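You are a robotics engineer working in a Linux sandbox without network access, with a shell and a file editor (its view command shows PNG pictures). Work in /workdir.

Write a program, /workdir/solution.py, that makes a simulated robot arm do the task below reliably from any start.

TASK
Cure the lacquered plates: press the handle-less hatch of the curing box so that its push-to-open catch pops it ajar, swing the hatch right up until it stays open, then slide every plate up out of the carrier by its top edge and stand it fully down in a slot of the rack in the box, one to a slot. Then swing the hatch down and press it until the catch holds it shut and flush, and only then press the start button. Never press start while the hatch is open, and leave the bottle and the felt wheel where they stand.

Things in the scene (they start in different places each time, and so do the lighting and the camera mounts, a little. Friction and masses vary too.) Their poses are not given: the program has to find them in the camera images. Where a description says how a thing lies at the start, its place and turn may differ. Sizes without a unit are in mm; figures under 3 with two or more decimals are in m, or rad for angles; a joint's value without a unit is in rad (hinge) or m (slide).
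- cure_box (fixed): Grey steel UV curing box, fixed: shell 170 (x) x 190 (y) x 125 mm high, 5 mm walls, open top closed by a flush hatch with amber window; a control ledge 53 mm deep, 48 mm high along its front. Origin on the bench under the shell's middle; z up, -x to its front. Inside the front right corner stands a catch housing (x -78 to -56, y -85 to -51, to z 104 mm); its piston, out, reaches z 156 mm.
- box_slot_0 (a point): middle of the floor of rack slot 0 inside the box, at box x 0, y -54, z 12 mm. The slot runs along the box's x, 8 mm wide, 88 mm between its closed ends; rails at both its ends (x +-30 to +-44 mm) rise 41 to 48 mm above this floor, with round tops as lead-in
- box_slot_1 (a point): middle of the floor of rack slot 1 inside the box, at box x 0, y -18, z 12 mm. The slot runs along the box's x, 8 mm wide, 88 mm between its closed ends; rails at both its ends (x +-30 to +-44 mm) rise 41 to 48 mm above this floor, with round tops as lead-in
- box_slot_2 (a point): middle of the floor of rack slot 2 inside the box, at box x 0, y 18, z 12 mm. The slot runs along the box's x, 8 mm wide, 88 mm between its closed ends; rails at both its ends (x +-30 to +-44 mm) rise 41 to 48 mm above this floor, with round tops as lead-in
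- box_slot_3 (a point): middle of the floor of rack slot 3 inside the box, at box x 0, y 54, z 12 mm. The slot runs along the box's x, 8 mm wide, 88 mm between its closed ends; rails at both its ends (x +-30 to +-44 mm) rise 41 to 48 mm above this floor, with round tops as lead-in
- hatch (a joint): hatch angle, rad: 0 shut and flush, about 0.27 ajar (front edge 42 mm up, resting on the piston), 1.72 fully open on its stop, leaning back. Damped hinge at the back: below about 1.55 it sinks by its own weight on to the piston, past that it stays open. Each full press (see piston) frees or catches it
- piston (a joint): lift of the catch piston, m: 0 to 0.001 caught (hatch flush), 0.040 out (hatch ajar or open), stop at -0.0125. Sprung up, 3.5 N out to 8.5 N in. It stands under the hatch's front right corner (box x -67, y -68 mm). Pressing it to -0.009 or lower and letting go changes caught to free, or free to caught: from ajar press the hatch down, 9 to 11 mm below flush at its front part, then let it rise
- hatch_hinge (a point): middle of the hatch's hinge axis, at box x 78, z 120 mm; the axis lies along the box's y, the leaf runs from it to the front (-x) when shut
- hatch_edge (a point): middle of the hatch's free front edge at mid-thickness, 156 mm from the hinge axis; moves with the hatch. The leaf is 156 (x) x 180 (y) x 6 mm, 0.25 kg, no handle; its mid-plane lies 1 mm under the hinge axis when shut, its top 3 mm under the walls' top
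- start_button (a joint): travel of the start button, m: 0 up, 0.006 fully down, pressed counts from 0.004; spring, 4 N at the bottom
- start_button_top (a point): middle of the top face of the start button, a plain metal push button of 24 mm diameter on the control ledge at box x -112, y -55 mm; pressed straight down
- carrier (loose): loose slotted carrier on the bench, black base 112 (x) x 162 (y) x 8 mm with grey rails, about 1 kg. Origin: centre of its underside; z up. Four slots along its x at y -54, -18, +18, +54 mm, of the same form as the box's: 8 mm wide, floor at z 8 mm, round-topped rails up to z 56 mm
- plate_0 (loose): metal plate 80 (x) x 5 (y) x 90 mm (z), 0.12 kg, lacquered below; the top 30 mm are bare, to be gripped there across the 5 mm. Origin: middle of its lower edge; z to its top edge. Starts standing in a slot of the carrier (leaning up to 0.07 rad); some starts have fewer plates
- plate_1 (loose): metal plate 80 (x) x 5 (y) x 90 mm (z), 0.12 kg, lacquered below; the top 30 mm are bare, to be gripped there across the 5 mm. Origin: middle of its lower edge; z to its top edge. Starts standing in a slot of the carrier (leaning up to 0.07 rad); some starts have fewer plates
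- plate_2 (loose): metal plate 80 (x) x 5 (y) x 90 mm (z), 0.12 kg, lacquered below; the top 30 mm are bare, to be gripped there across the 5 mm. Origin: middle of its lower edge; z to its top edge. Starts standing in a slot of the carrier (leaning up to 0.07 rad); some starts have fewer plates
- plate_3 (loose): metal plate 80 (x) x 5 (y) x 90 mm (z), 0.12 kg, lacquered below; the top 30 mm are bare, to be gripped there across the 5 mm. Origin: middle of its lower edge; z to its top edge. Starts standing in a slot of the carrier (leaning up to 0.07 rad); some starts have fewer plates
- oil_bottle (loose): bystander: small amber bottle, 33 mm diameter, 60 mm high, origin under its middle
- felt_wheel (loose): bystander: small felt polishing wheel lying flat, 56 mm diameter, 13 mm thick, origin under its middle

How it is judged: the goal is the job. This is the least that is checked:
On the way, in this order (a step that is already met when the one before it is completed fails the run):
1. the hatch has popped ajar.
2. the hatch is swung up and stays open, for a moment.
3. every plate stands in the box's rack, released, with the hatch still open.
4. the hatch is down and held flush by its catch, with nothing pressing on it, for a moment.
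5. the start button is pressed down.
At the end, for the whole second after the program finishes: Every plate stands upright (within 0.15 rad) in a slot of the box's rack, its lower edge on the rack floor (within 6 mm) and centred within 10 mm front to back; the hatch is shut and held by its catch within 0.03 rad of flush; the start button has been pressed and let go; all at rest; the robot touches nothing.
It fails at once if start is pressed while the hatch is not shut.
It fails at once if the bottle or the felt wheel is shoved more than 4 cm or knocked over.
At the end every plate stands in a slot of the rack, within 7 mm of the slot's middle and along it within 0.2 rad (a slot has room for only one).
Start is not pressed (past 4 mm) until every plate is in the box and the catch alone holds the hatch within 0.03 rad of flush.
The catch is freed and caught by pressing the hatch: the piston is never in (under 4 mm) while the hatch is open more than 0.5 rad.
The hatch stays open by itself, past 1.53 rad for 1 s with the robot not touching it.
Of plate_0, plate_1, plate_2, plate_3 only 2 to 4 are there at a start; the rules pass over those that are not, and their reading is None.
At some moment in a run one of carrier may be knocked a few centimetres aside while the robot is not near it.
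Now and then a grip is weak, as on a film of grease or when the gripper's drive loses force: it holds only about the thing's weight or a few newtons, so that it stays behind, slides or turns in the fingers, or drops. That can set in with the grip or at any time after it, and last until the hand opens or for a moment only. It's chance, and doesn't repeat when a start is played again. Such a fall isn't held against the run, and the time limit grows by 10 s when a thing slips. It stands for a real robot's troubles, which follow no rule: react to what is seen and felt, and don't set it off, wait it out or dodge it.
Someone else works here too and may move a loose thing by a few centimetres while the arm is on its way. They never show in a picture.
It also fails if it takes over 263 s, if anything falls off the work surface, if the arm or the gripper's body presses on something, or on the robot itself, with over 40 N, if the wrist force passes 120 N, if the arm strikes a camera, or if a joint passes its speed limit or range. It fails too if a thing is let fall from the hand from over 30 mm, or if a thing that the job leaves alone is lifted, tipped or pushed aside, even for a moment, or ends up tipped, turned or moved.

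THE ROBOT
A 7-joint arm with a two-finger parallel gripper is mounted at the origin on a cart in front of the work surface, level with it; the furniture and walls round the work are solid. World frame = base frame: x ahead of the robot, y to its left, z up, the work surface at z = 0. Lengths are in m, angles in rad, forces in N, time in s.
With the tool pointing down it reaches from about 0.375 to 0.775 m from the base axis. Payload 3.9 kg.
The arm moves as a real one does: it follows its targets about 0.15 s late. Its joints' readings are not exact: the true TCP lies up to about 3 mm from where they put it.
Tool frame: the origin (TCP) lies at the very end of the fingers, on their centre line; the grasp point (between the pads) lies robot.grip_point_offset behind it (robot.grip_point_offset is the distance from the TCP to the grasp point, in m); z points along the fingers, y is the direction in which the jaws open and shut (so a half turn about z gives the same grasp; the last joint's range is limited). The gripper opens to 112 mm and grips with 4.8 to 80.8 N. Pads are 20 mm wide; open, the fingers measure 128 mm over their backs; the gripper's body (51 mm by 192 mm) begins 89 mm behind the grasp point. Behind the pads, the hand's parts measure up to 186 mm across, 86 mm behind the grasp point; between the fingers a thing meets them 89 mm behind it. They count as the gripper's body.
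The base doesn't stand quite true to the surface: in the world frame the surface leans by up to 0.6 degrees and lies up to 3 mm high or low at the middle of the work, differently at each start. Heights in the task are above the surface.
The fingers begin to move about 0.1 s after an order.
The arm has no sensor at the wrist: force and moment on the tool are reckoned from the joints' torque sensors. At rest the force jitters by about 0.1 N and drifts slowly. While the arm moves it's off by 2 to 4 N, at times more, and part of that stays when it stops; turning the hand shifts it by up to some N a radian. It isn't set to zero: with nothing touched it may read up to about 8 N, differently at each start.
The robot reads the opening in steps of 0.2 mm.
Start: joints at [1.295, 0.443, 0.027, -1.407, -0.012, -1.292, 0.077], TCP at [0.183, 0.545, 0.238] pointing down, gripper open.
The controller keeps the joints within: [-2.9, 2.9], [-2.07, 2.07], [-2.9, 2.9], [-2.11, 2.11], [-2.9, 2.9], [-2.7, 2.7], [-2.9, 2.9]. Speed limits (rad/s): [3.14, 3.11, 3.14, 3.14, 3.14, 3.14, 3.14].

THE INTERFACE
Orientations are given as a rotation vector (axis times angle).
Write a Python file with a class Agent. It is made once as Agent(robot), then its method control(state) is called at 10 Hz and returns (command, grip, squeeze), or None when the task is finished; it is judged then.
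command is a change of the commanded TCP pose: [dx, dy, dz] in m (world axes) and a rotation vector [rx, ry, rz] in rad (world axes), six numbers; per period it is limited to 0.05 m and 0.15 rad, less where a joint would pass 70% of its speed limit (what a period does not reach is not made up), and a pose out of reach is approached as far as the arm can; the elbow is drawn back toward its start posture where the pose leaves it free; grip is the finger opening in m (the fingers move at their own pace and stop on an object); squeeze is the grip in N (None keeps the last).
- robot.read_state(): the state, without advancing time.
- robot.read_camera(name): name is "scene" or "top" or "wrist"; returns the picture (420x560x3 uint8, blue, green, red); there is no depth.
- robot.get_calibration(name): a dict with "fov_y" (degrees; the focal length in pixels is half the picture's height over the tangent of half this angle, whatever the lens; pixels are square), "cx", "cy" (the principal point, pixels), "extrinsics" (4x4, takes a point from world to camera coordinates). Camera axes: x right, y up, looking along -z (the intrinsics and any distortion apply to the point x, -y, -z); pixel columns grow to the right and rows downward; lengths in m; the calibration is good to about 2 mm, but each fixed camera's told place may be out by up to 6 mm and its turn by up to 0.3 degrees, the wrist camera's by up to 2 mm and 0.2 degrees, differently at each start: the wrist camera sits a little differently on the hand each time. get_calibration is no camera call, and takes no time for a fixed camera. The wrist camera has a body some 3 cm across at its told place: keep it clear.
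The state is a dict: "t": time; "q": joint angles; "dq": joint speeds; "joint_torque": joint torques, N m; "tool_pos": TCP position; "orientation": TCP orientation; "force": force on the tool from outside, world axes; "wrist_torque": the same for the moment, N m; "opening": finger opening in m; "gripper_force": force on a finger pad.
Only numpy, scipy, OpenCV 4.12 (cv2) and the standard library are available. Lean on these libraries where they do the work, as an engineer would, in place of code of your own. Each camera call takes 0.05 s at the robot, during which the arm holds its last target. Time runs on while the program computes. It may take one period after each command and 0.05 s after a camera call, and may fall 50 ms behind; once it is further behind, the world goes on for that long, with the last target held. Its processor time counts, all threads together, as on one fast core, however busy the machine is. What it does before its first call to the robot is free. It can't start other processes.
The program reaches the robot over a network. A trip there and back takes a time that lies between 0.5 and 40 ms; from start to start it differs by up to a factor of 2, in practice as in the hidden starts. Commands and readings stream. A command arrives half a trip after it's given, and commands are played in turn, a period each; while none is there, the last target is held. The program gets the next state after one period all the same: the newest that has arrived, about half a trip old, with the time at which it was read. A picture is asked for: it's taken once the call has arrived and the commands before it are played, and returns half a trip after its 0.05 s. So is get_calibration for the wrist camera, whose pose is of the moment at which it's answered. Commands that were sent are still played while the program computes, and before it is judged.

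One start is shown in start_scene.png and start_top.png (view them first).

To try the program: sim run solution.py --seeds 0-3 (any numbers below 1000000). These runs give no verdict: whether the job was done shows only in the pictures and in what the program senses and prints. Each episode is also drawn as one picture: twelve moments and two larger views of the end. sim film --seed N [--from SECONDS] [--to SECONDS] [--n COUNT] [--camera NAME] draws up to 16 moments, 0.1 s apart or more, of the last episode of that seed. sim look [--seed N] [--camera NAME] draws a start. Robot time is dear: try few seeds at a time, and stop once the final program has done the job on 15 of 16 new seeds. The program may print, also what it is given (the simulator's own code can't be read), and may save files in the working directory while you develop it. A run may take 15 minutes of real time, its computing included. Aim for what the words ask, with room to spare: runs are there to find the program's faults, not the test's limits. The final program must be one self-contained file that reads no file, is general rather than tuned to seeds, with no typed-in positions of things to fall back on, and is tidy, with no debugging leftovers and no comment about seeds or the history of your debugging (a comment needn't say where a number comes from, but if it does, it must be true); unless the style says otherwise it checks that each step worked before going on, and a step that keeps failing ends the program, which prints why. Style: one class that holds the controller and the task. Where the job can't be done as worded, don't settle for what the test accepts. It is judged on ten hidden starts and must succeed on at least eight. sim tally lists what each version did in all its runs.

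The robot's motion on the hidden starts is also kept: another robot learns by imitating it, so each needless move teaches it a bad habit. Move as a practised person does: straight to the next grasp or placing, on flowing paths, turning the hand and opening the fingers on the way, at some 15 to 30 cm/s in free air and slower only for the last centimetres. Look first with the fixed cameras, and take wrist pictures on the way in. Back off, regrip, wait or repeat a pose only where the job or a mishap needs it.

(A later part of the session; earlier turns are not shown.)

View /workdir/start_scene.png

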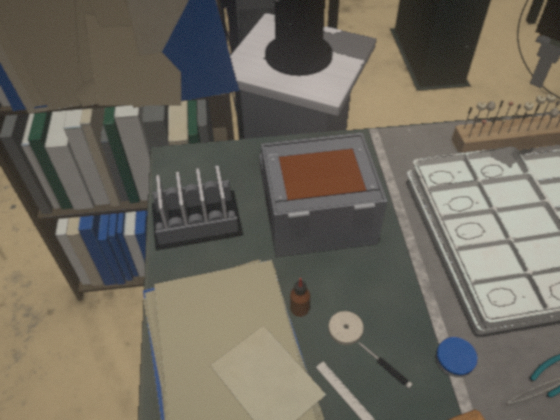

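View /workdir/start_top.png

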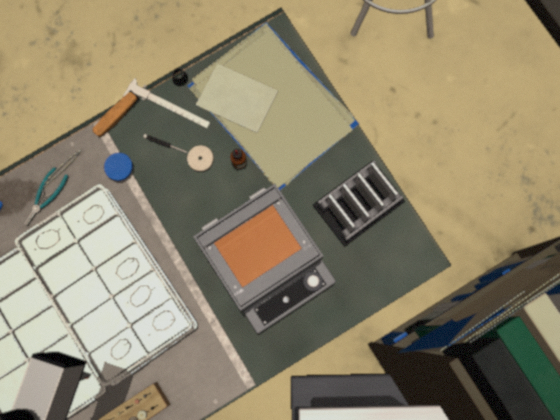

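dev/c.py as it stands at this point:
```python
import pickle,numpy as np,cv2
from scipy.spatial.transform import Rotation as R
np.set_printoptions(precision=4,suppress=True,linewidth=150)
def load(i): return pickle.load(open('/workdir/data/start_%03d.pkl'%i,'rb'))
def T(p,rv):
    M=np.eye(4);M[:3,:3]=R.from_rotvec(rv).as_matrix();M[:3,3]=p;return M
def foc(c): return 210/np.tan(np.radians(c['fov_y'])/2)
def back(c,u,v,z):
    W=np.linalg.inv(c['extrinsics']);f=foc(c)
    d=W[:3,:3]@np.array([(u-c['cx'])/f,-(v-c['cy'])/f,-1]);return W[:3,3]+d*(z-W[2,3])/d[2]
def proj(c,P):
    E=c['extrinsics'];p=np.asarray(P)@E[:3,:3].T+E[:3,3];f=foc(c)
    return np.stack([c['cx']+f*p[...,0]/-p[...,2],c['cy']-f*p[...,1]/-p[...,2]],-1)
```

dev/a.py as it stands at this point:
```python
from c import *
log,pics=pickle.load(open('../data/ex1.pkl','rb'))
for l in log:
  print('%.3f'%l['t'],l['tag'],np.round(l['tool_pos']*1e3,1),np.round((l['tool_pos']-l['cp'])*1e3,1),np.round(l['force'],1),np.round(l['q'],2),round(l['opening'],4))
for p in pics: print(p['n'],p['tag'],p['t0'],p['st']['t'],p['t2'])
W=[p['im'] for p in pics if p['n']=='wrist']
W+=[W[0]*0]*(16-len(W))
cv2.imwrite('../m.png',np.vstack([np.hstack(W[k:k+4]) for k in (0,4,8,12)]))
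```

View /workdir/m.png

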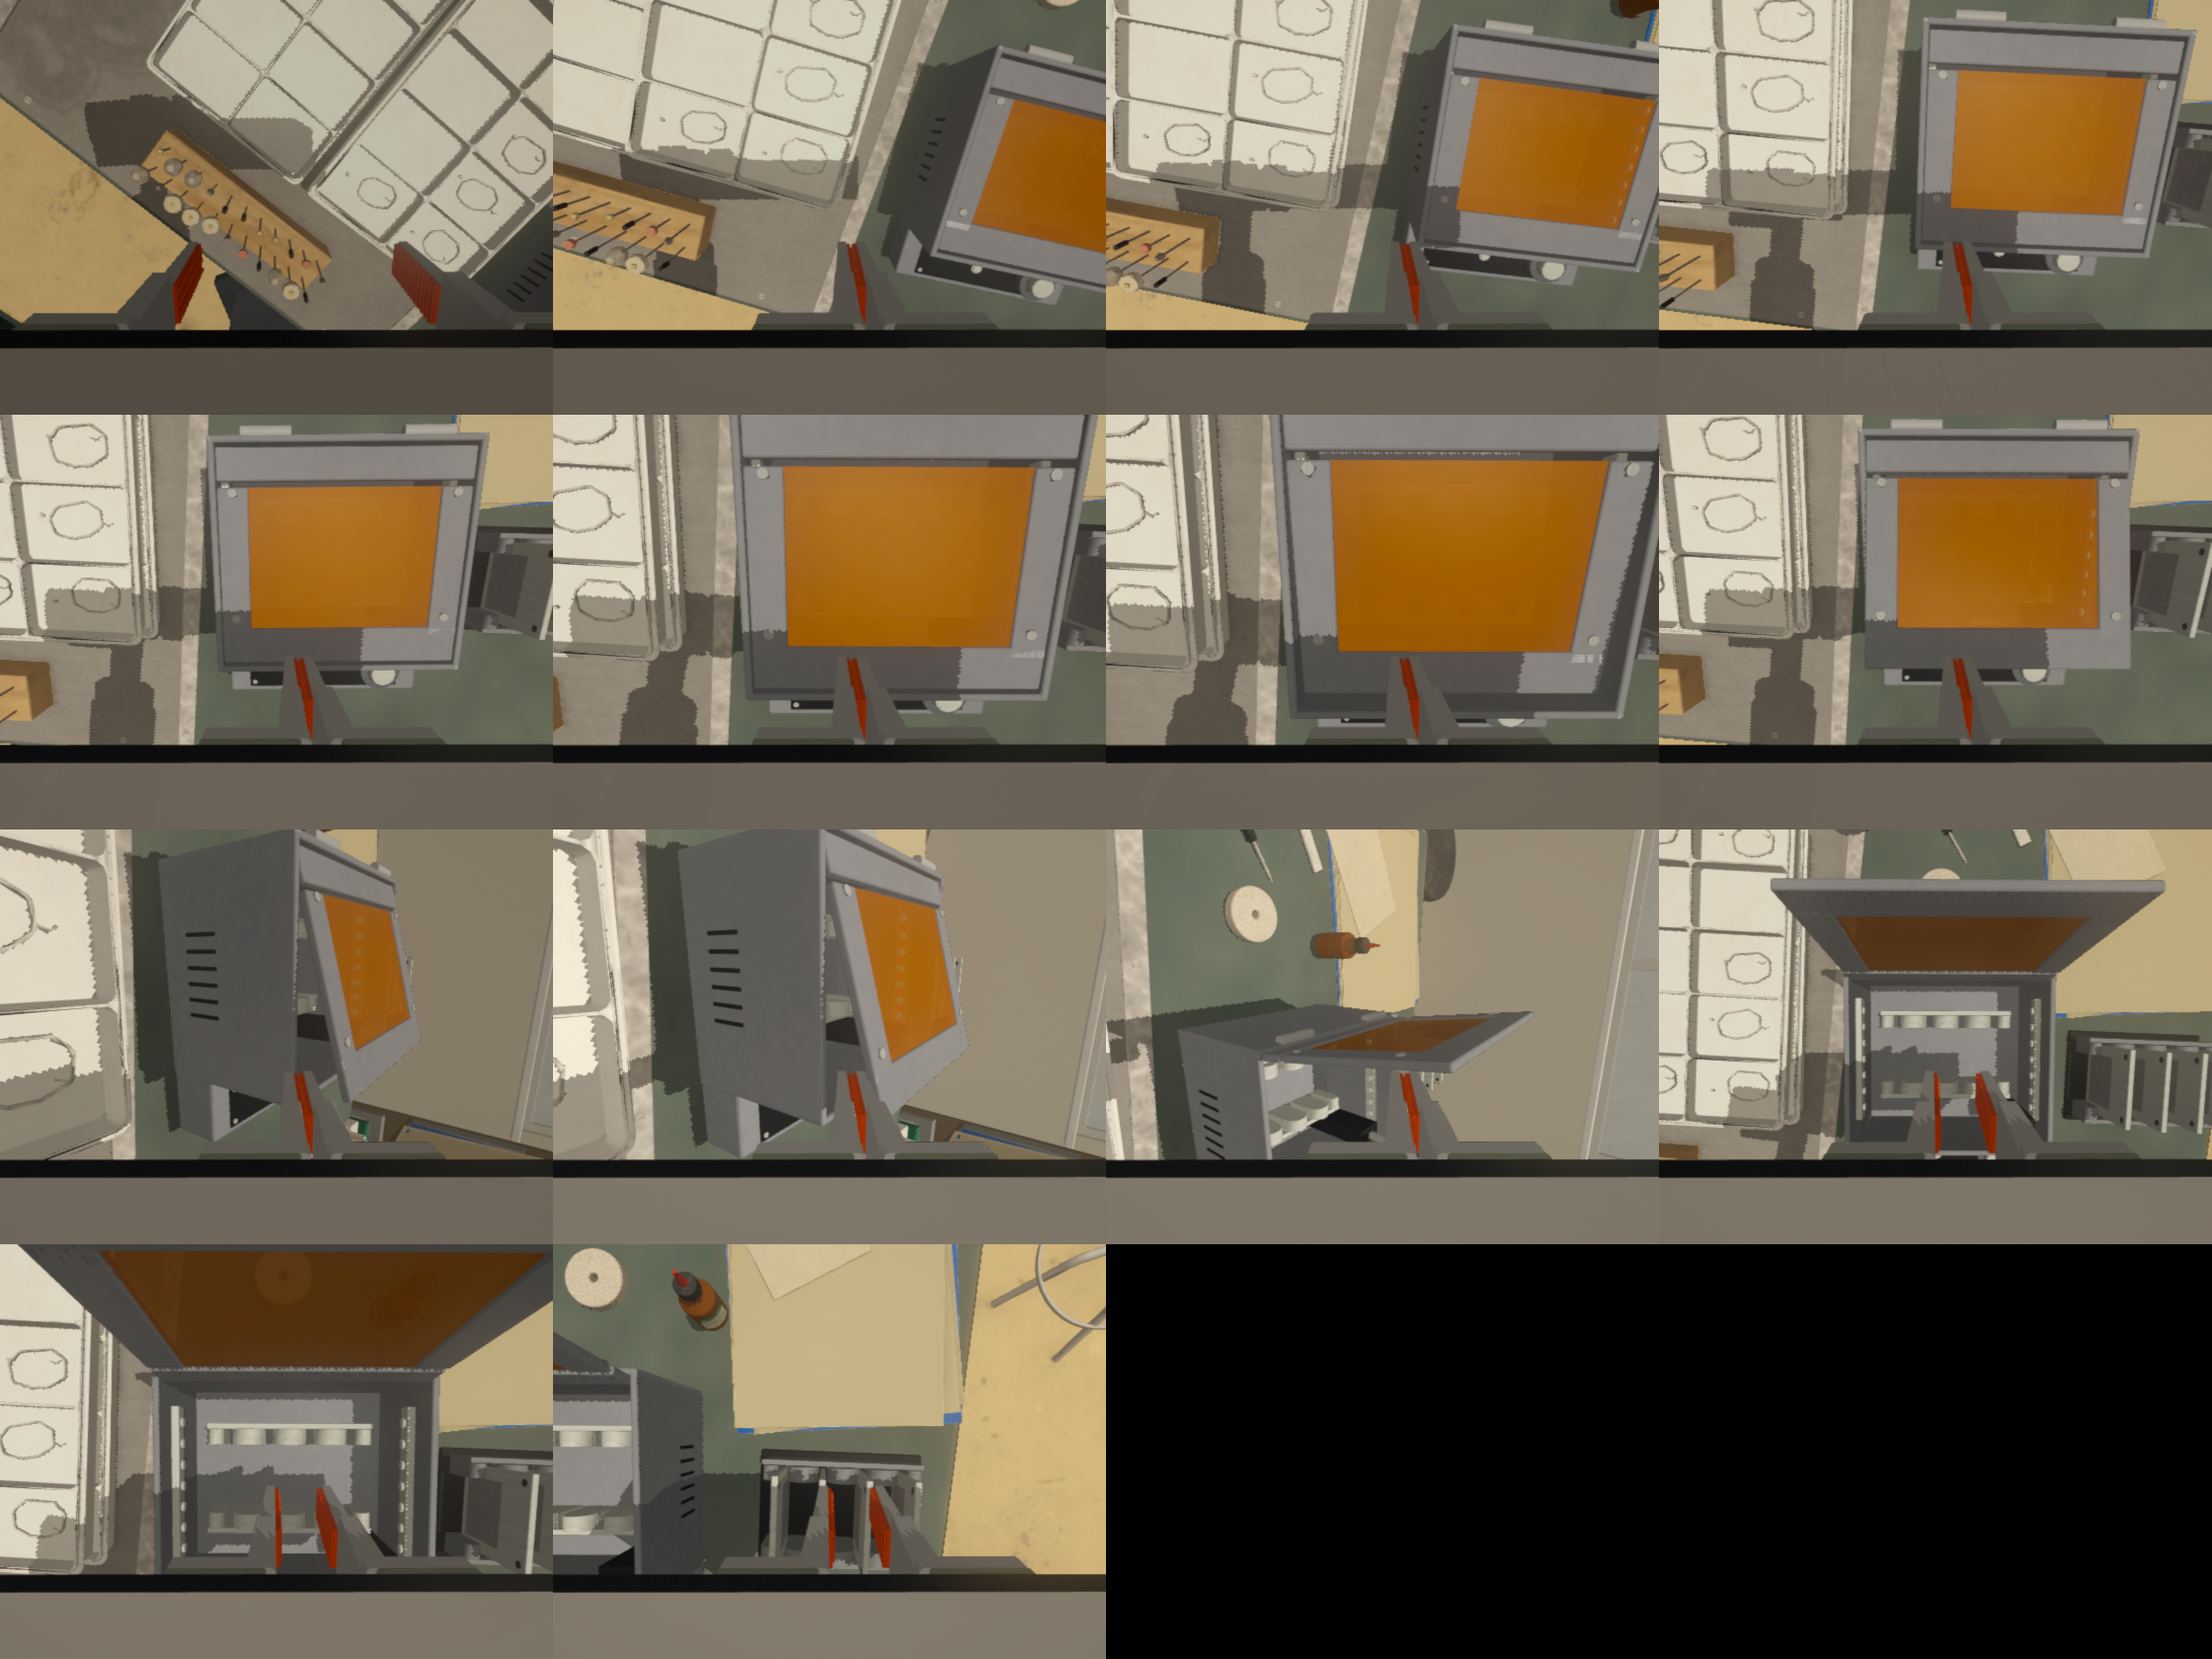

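```bash
cd /workdir/dev; cat > a.py <<'E'
from c import *
log,pics=pickle.load(open('../data/ex1.pkl','rb'))
P={(p['n'],p['tag']):p for p in pics}
def z(n,t,x,y,w=280,h=210,k=3.5): return cv2.resize(P[n,t]['im'][y:y+h,x:x+w],None,fx=k,fy=k,interpolation=cv2.INTER_CUBIC)
cv2.imwrite('../m.png',np.vstack([np.hstack([z('wrist','open2',160,125),z('wrist','carrier',180,140)]),np.hstack([z('wrist','open',280,130),z('wrist','in',160,130)])]))
cv2.imwrite('../m2.png',np.vstack([np.hstack([z('scene','side',280,40),z('scene','open2',140,40)]),np.hstack([z('top','side',100,140),z('top','carrier',160,130)])]))
E
python3 a.py
```

View /workdir/m.png

View /workdir/m2.png

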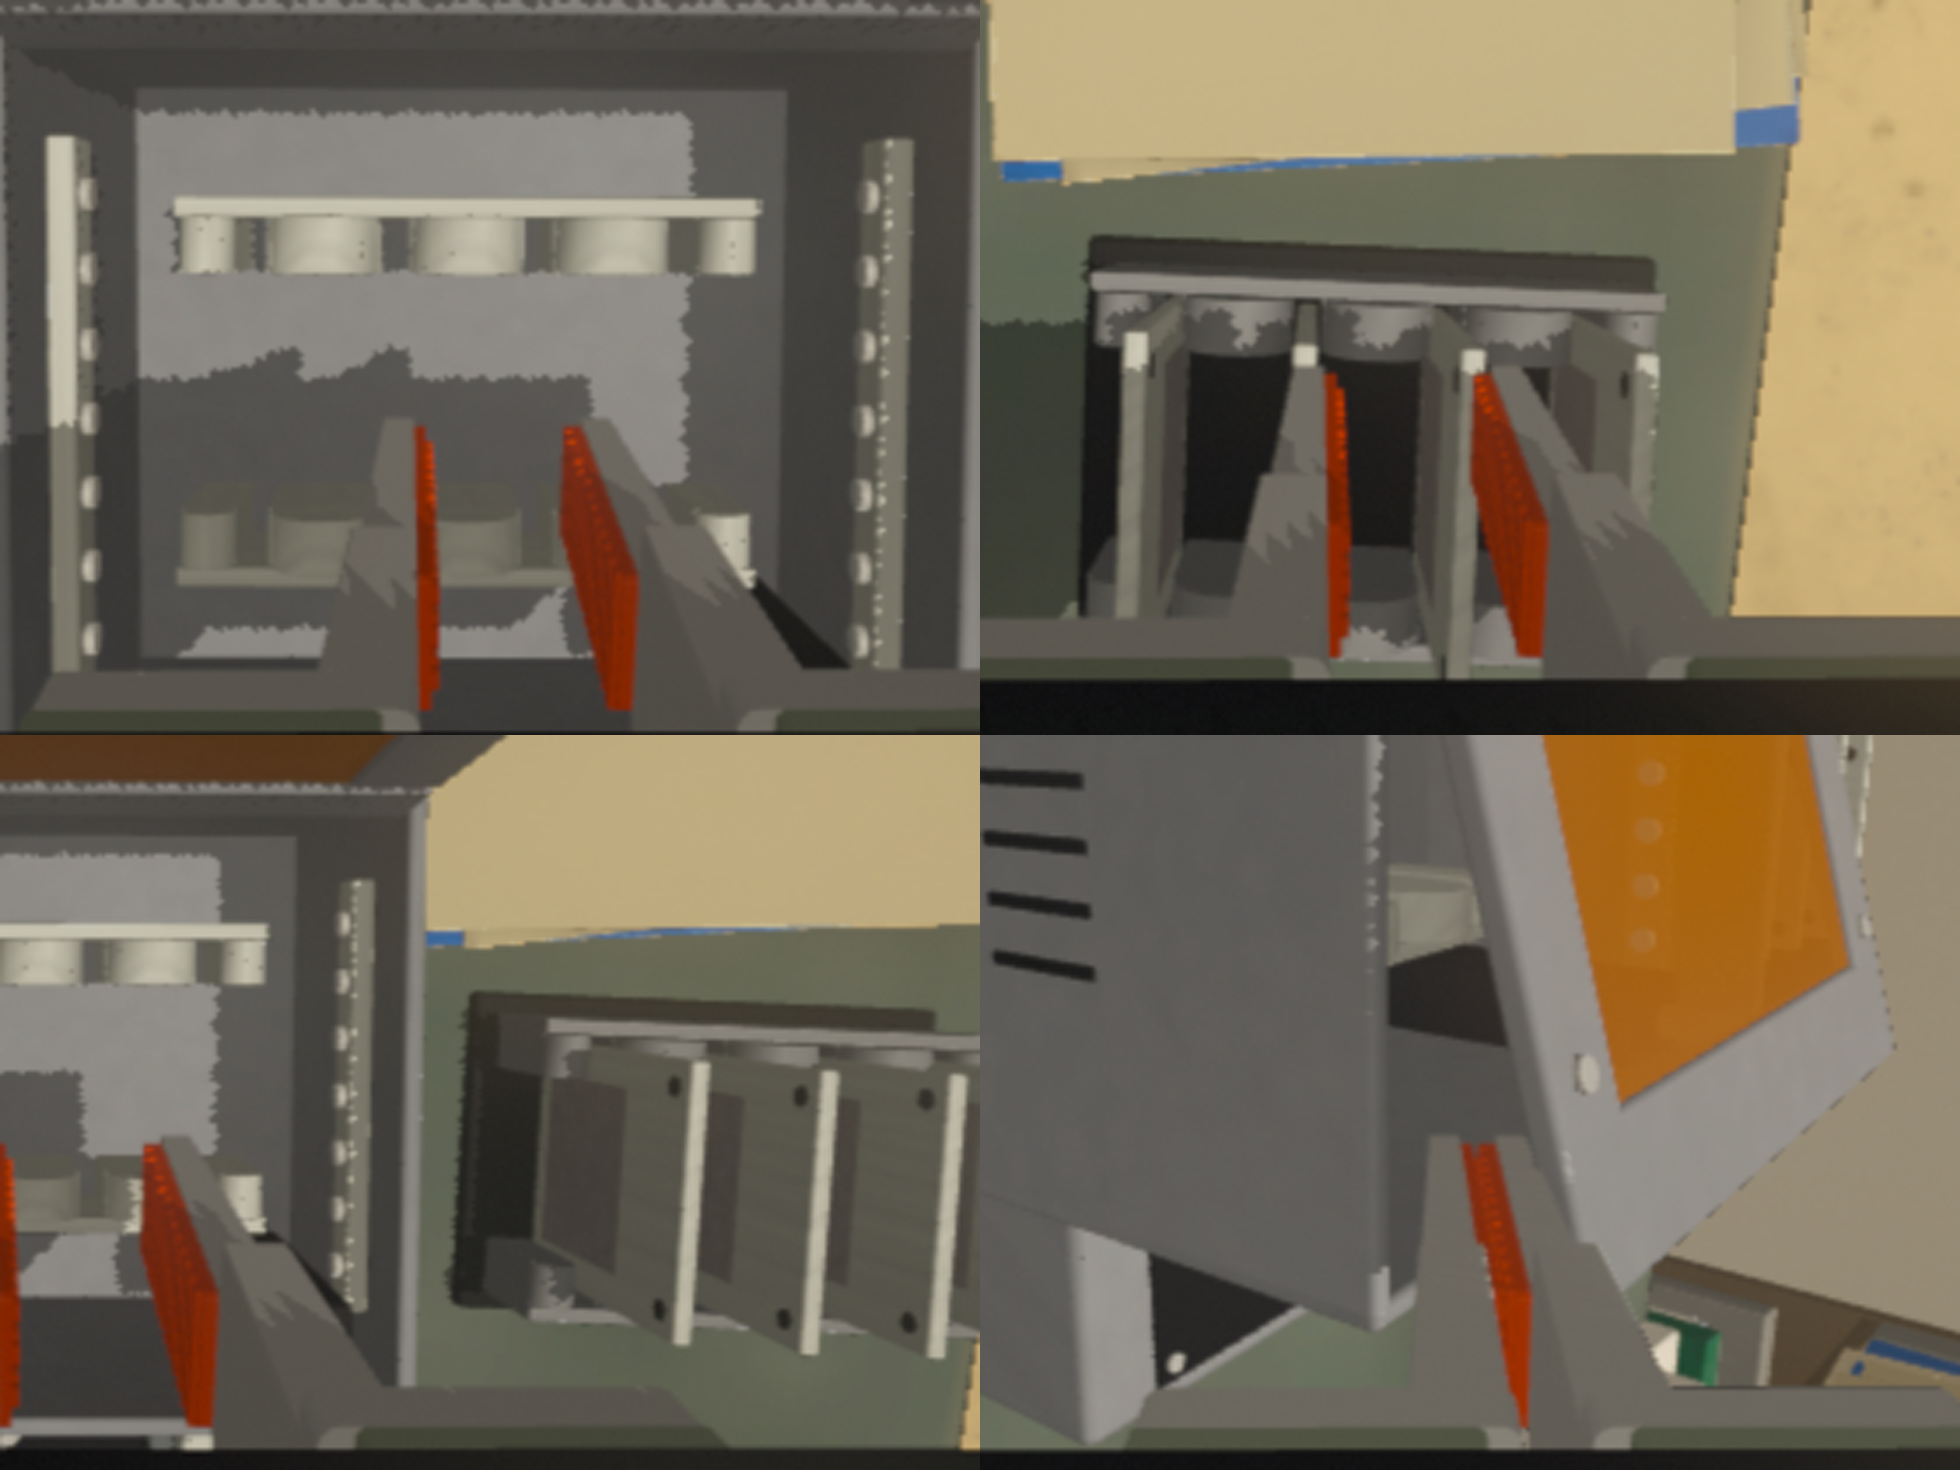

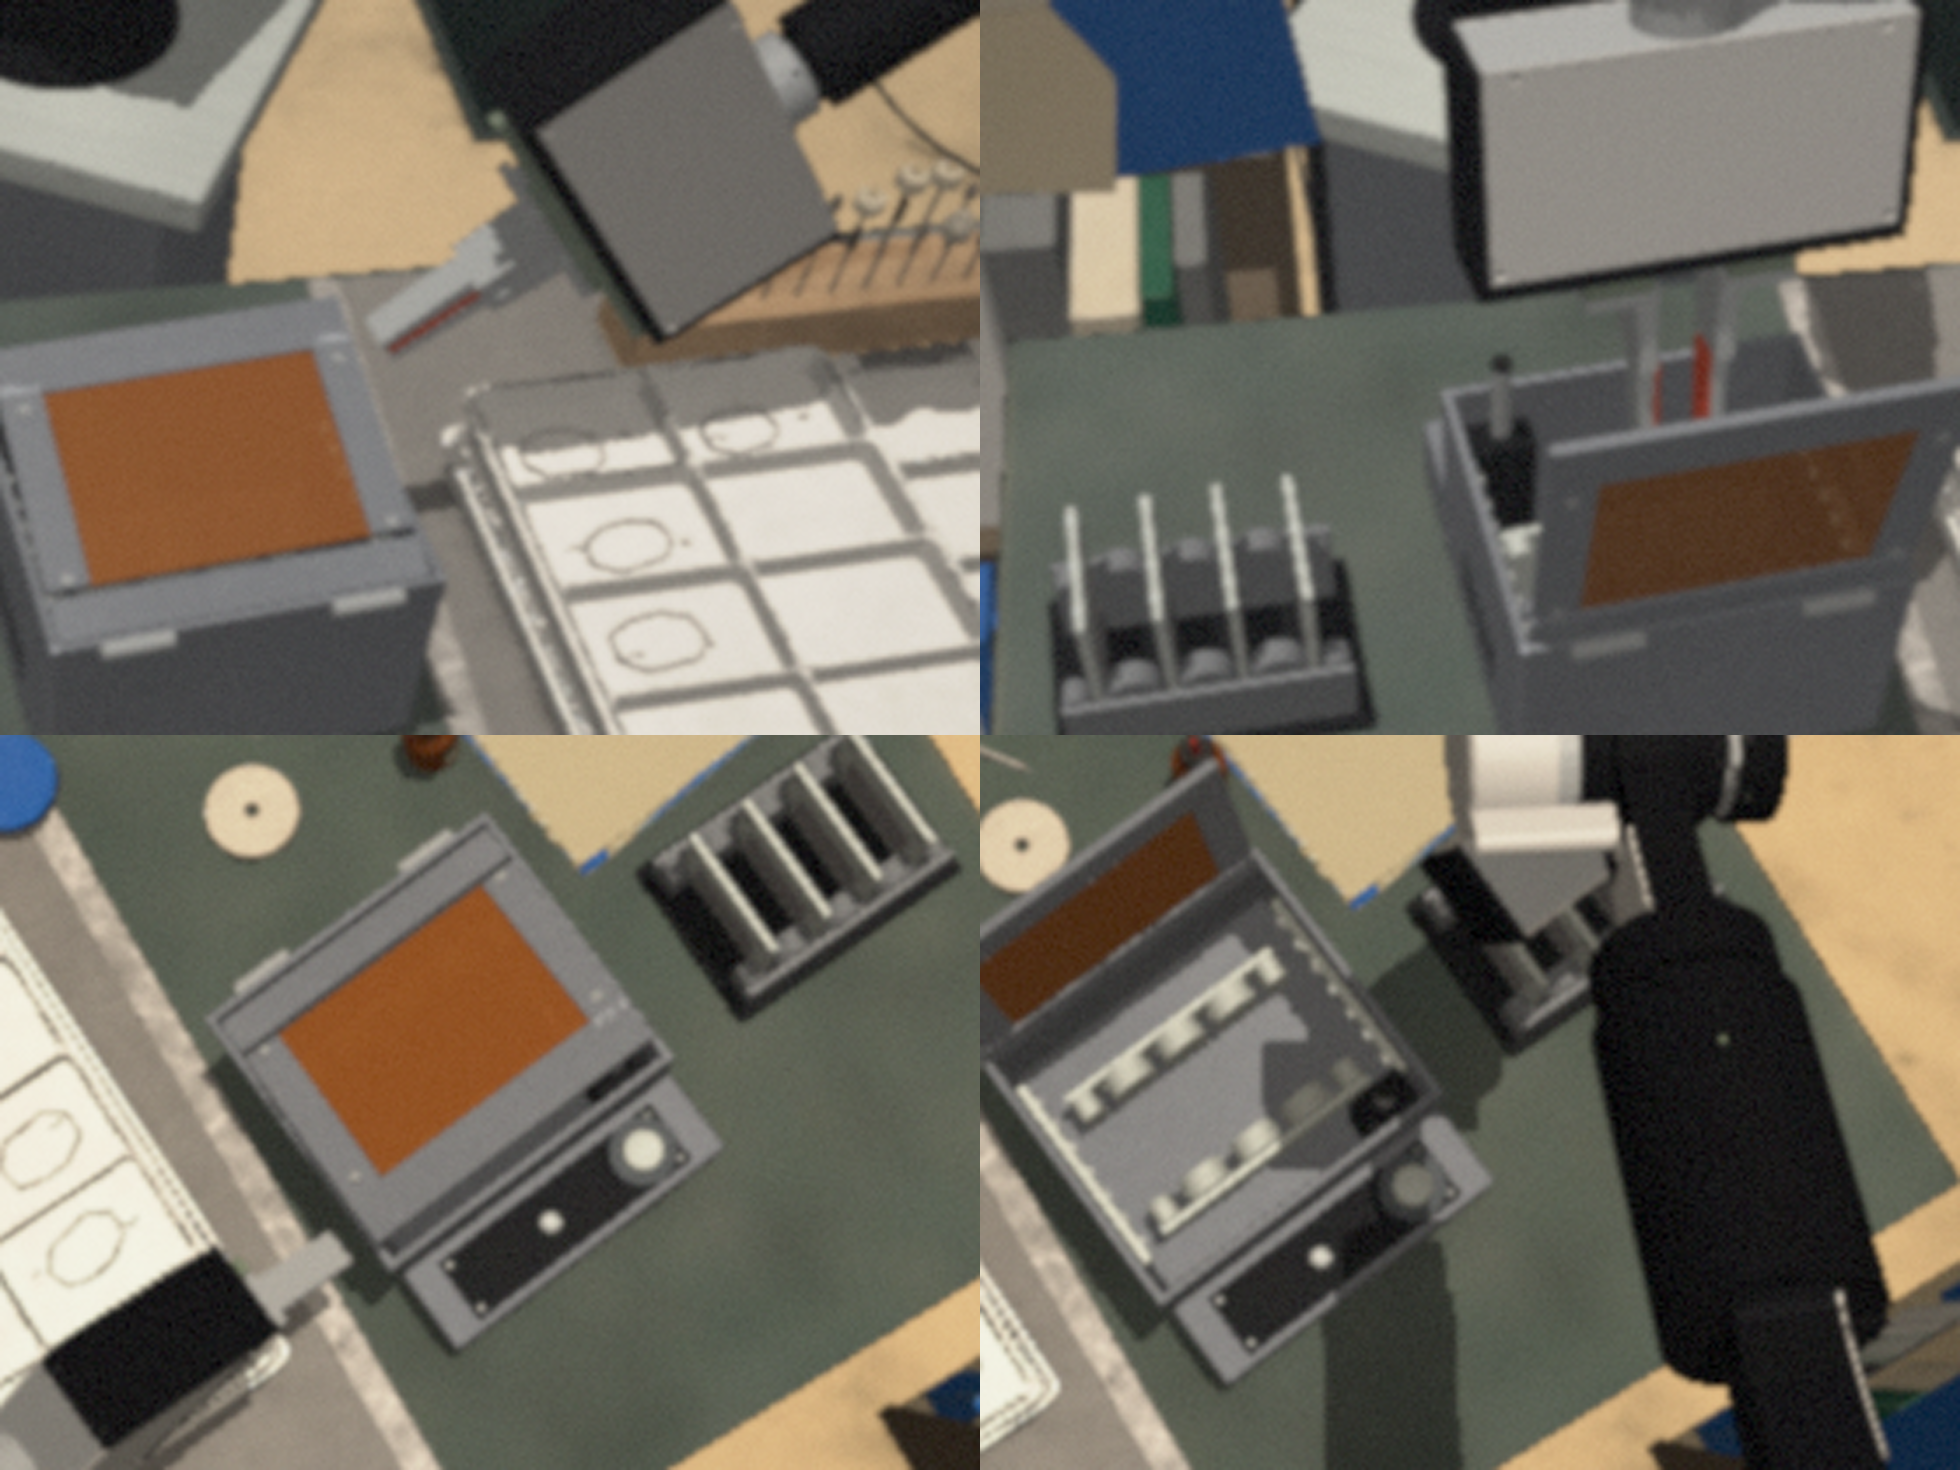

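```bash
cd /workdir/dev; cat > v0.py <<'E'
from c import *
from scipy.optimize import least_squares
from scipy.ndimage import map_coordinates
def Pm(c,E=None):
    f=foc(c);K=np.array([[f,0,c['cx']],[0,f,c['cy']],[0,0,1]])
    return K@np.diag([1,-1,-1.])@(c['extrinsics'] if E is None else E)[:3]
def pr(P,X):
    h=X@P[:,:3].T+P[:,3];return h[...,:2]/h[...,2:]
def amber(im):
    f=im.astype(np.float32)+4;return (f[...,2]-f[...,0])/(f[...,2]+f[...,0])
def red(im):
    f=im.astype(np.float32)+4;return (f[...,2]-f[...,1])/(f[...,2]+f[...,1])
def lg(im): return np.log(cv2.cvtColor(im,cv2.COLOR_BGR2GRAY).astype(np.float32)+8)
def seg(a,b,out,n=12):
    a,b=np.array(a,float),np.array(b,float);u=(np.arange(n)+.5)/n*.9+.05
    p=a+u[:,None]*(b-a);t=(b-a)/np.linalg.norm(b-a)
    return np.stack([p,p+t,p+np.array(out)],1)*1e-3
def match(F,P,S,reach,thr):
    q=pr(P,S);t=q[:,1]-q[:,0];n=t[:,::-1]*[1,-1];n/=np.linalg.norm(n,axis=1)[:,None]
    n*=np.sign(((q[:,2]-q[:,0])*n).sum(1))[:,None]
    s=np.arange(-reach-1,reach+1.01,.5);X=q[:,:1]+s[None,:,None]*n[:,None]
    v=map_coordinates(F,[X[...,1],X[...,0]],order=1,cval=np.nan)
    g=np.nan_to_num(v[:,:-4]-v[:,4:]);k=g.argmax(1);i=np.arange(len(k));ok=(g[i,k]>thr)&(k>0)&(k<g.shape[1]-1)
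    w=np.clip(g-.5*g[i,k][:,None],0,None)*(abs(np.arange(g.shape[1])-k[:,None])<=4)
    d=(w*s[2:-2]).sum(1)/(w.sum(1)+1e-9)
    return q[:,0]+d[:,None]*n,n,ok
def fit(model,x0,sig,reaches=(8,4,2.5),thr=.1):
    x=np.array(x0,float)
    for r in reaches:
        M=[match(F,P,S,r,thr) for F,P,S in model(x)]
        def res(x): return np.concatenate([((pr(P,S[:,0])-m[0])*m[1]).sum(1)[m[2]] for (F,P,S),m in zip(model(x),M)]+[(x-x0)/sig*.3])
        o=least_squares(res,x,loss='soft_l1',f_scale=.3,x_scale=sig);x=o.x
    return x,np.sqrt(np.mean(o.fun**2)),len(o.fun)
def pose(x,y,z,yaw,rx=0,ry=0):
    M=np.eye(4);M[:3,:3]=R.from_euler('ZXY',[yaw,rx,ry]).as_matrix();M[:3,3]=x,y,z;return M
def rect(x0,x1,y0,y1,z,s=1):
    return np.concatenate([seg((x0,y0,z),(x0,y1,z),(-s,0,0)),seg((x1,y0,z),(x1,y1,z),(s,0,0)),seg((x0,y0,z),(x1,y0,z),(0,-s,0)),seg((x0,y1,z),(x1,y1,z),(0,s,0))])
E
cat > a.py <<'E'
from v0 import *
log,pics=pickle.load(open('../data/ex1.pkl','rb'))
P={(p['n'],p['tag']):p for p in pics}
d=load(0);s=d['state'];HE=d['wrist'][1]['extrinsics']@T(s['tool_pos'],s['orientation'])
# pads
for i in range(12):
  im,c=load(i)['wrist'];F=red(im);w=56.03
  def model(x):
    S=np.concatenate([seg((10,k*(w+x[3]),-3),(10,k*(w+x[3]),-45),(0,k,0)) for k in(1,-1)]+[seg((10,k*w,x[4]),(-10,k*w,x[4]),(0,0,1)) for k in(1,-1)])
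    return [(F,Pm(c,HE)@pose(*x[:3],0),S)]
  x,r,n=fit(model,[0,0,0,2.5,0],np.array([.002,.002,.002,1e-3,1e-3]));print(x[:3]*1e3,x[3:],r,n)
def ov(im,Pp,S,k=3):
  o=cv2.resize(im,None,fx=k,fy=k,interpolation=cv2.INTER_CUBIC)
  for q in pr(Pp,S[:,0]):cv2.circle(o,tuple(np.round((q+.5)*k-.5).astype(int)),1,(255,255,0),-1)
  return o
cv2.imwrite('../m.png',ov(im,*model(x)[0][1:]))
# window: both rest views, free size
V=[P['wrist',t] for t in('above','near')]
def model(x): return [(amber(p['im']),Pm(p['c'])@pose(*x[:4]),rect(-x[4],x[4],-x[5],x[5],122)) for p in V]
x,r,n=fit(model,[.4885,.2696,0.002,.639,50,66],np.array([.01,.01,.01,.1,10,10]),(12,6,3));print(x,r,n)
for p in V:
  x,r,n=fit(lambda x:[(amber(p['im']),Pm(p['c'])@pose(*x),rect(-50,50,-66,66,122))],[.4885,.2696,0.002,.639,0,0],np.array([.01,.01,.01,.1,.1,.1]),(12,6,3));print(x,r,n)
E
python3 a.py
```

View /workdir/m.png

```text
[-2.0276 -0.0014 -3.3786] [ 2.5 -0. ] 0.5332524175557054 53
[-2.3846  1.8624 -3.4176] [ 2.5 -0. ] 0.5301752361917473 53
[-1.2462  1.3505 -4.1847] [ 2.5 -0. ] 0.5153659711116327 53
[-0.8319  1.4337 -1.5616] [ 2.5 -0. ] 0.44863191423010274 53
[ 0.0546  1.7868 -2.9422] [ 2.5 -0. ] 0.4587413393504935 53
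[-2.6614  1.6462 -3.2443] [ 2.5 -0. ] 0.5183315531426678 53
[-1.3764  1.913  -4.8262] [ 2.5 -0. ] 0.4581115849577871 53
[-1.4118  0.8673 -4.2237] [ 2.5 -0. ] 0.4979459733190222 53
[-1.7981  0.6854 -4.2079] [ 2.5 -0. ] 0.4618011769814516 53
[-1.1643  2.1643 -3.7766] [ 2.5 -0. ] 0.43204924025264335 53
[-2.431   0.0381 -2.1954] [ 2.5 -0. ] 0.46109087199241244 53
[-2.8382  2.0663 -2.7052] [ 2.5 -0. ] 0.4465155701726277 53
[ 0.4885  0.2685 -0.0063  0.6376 52.5231 69.9194] 0.38734671079637334 102
[ 0.4892  0.2688  0.0067  0.6386 -0.0227  0.0048] 0.24993705212674674 54
[ 0.4879  0.2689  0.0044  0.6374 -0.0197  0.0091] 0.32808786268964046 54
```

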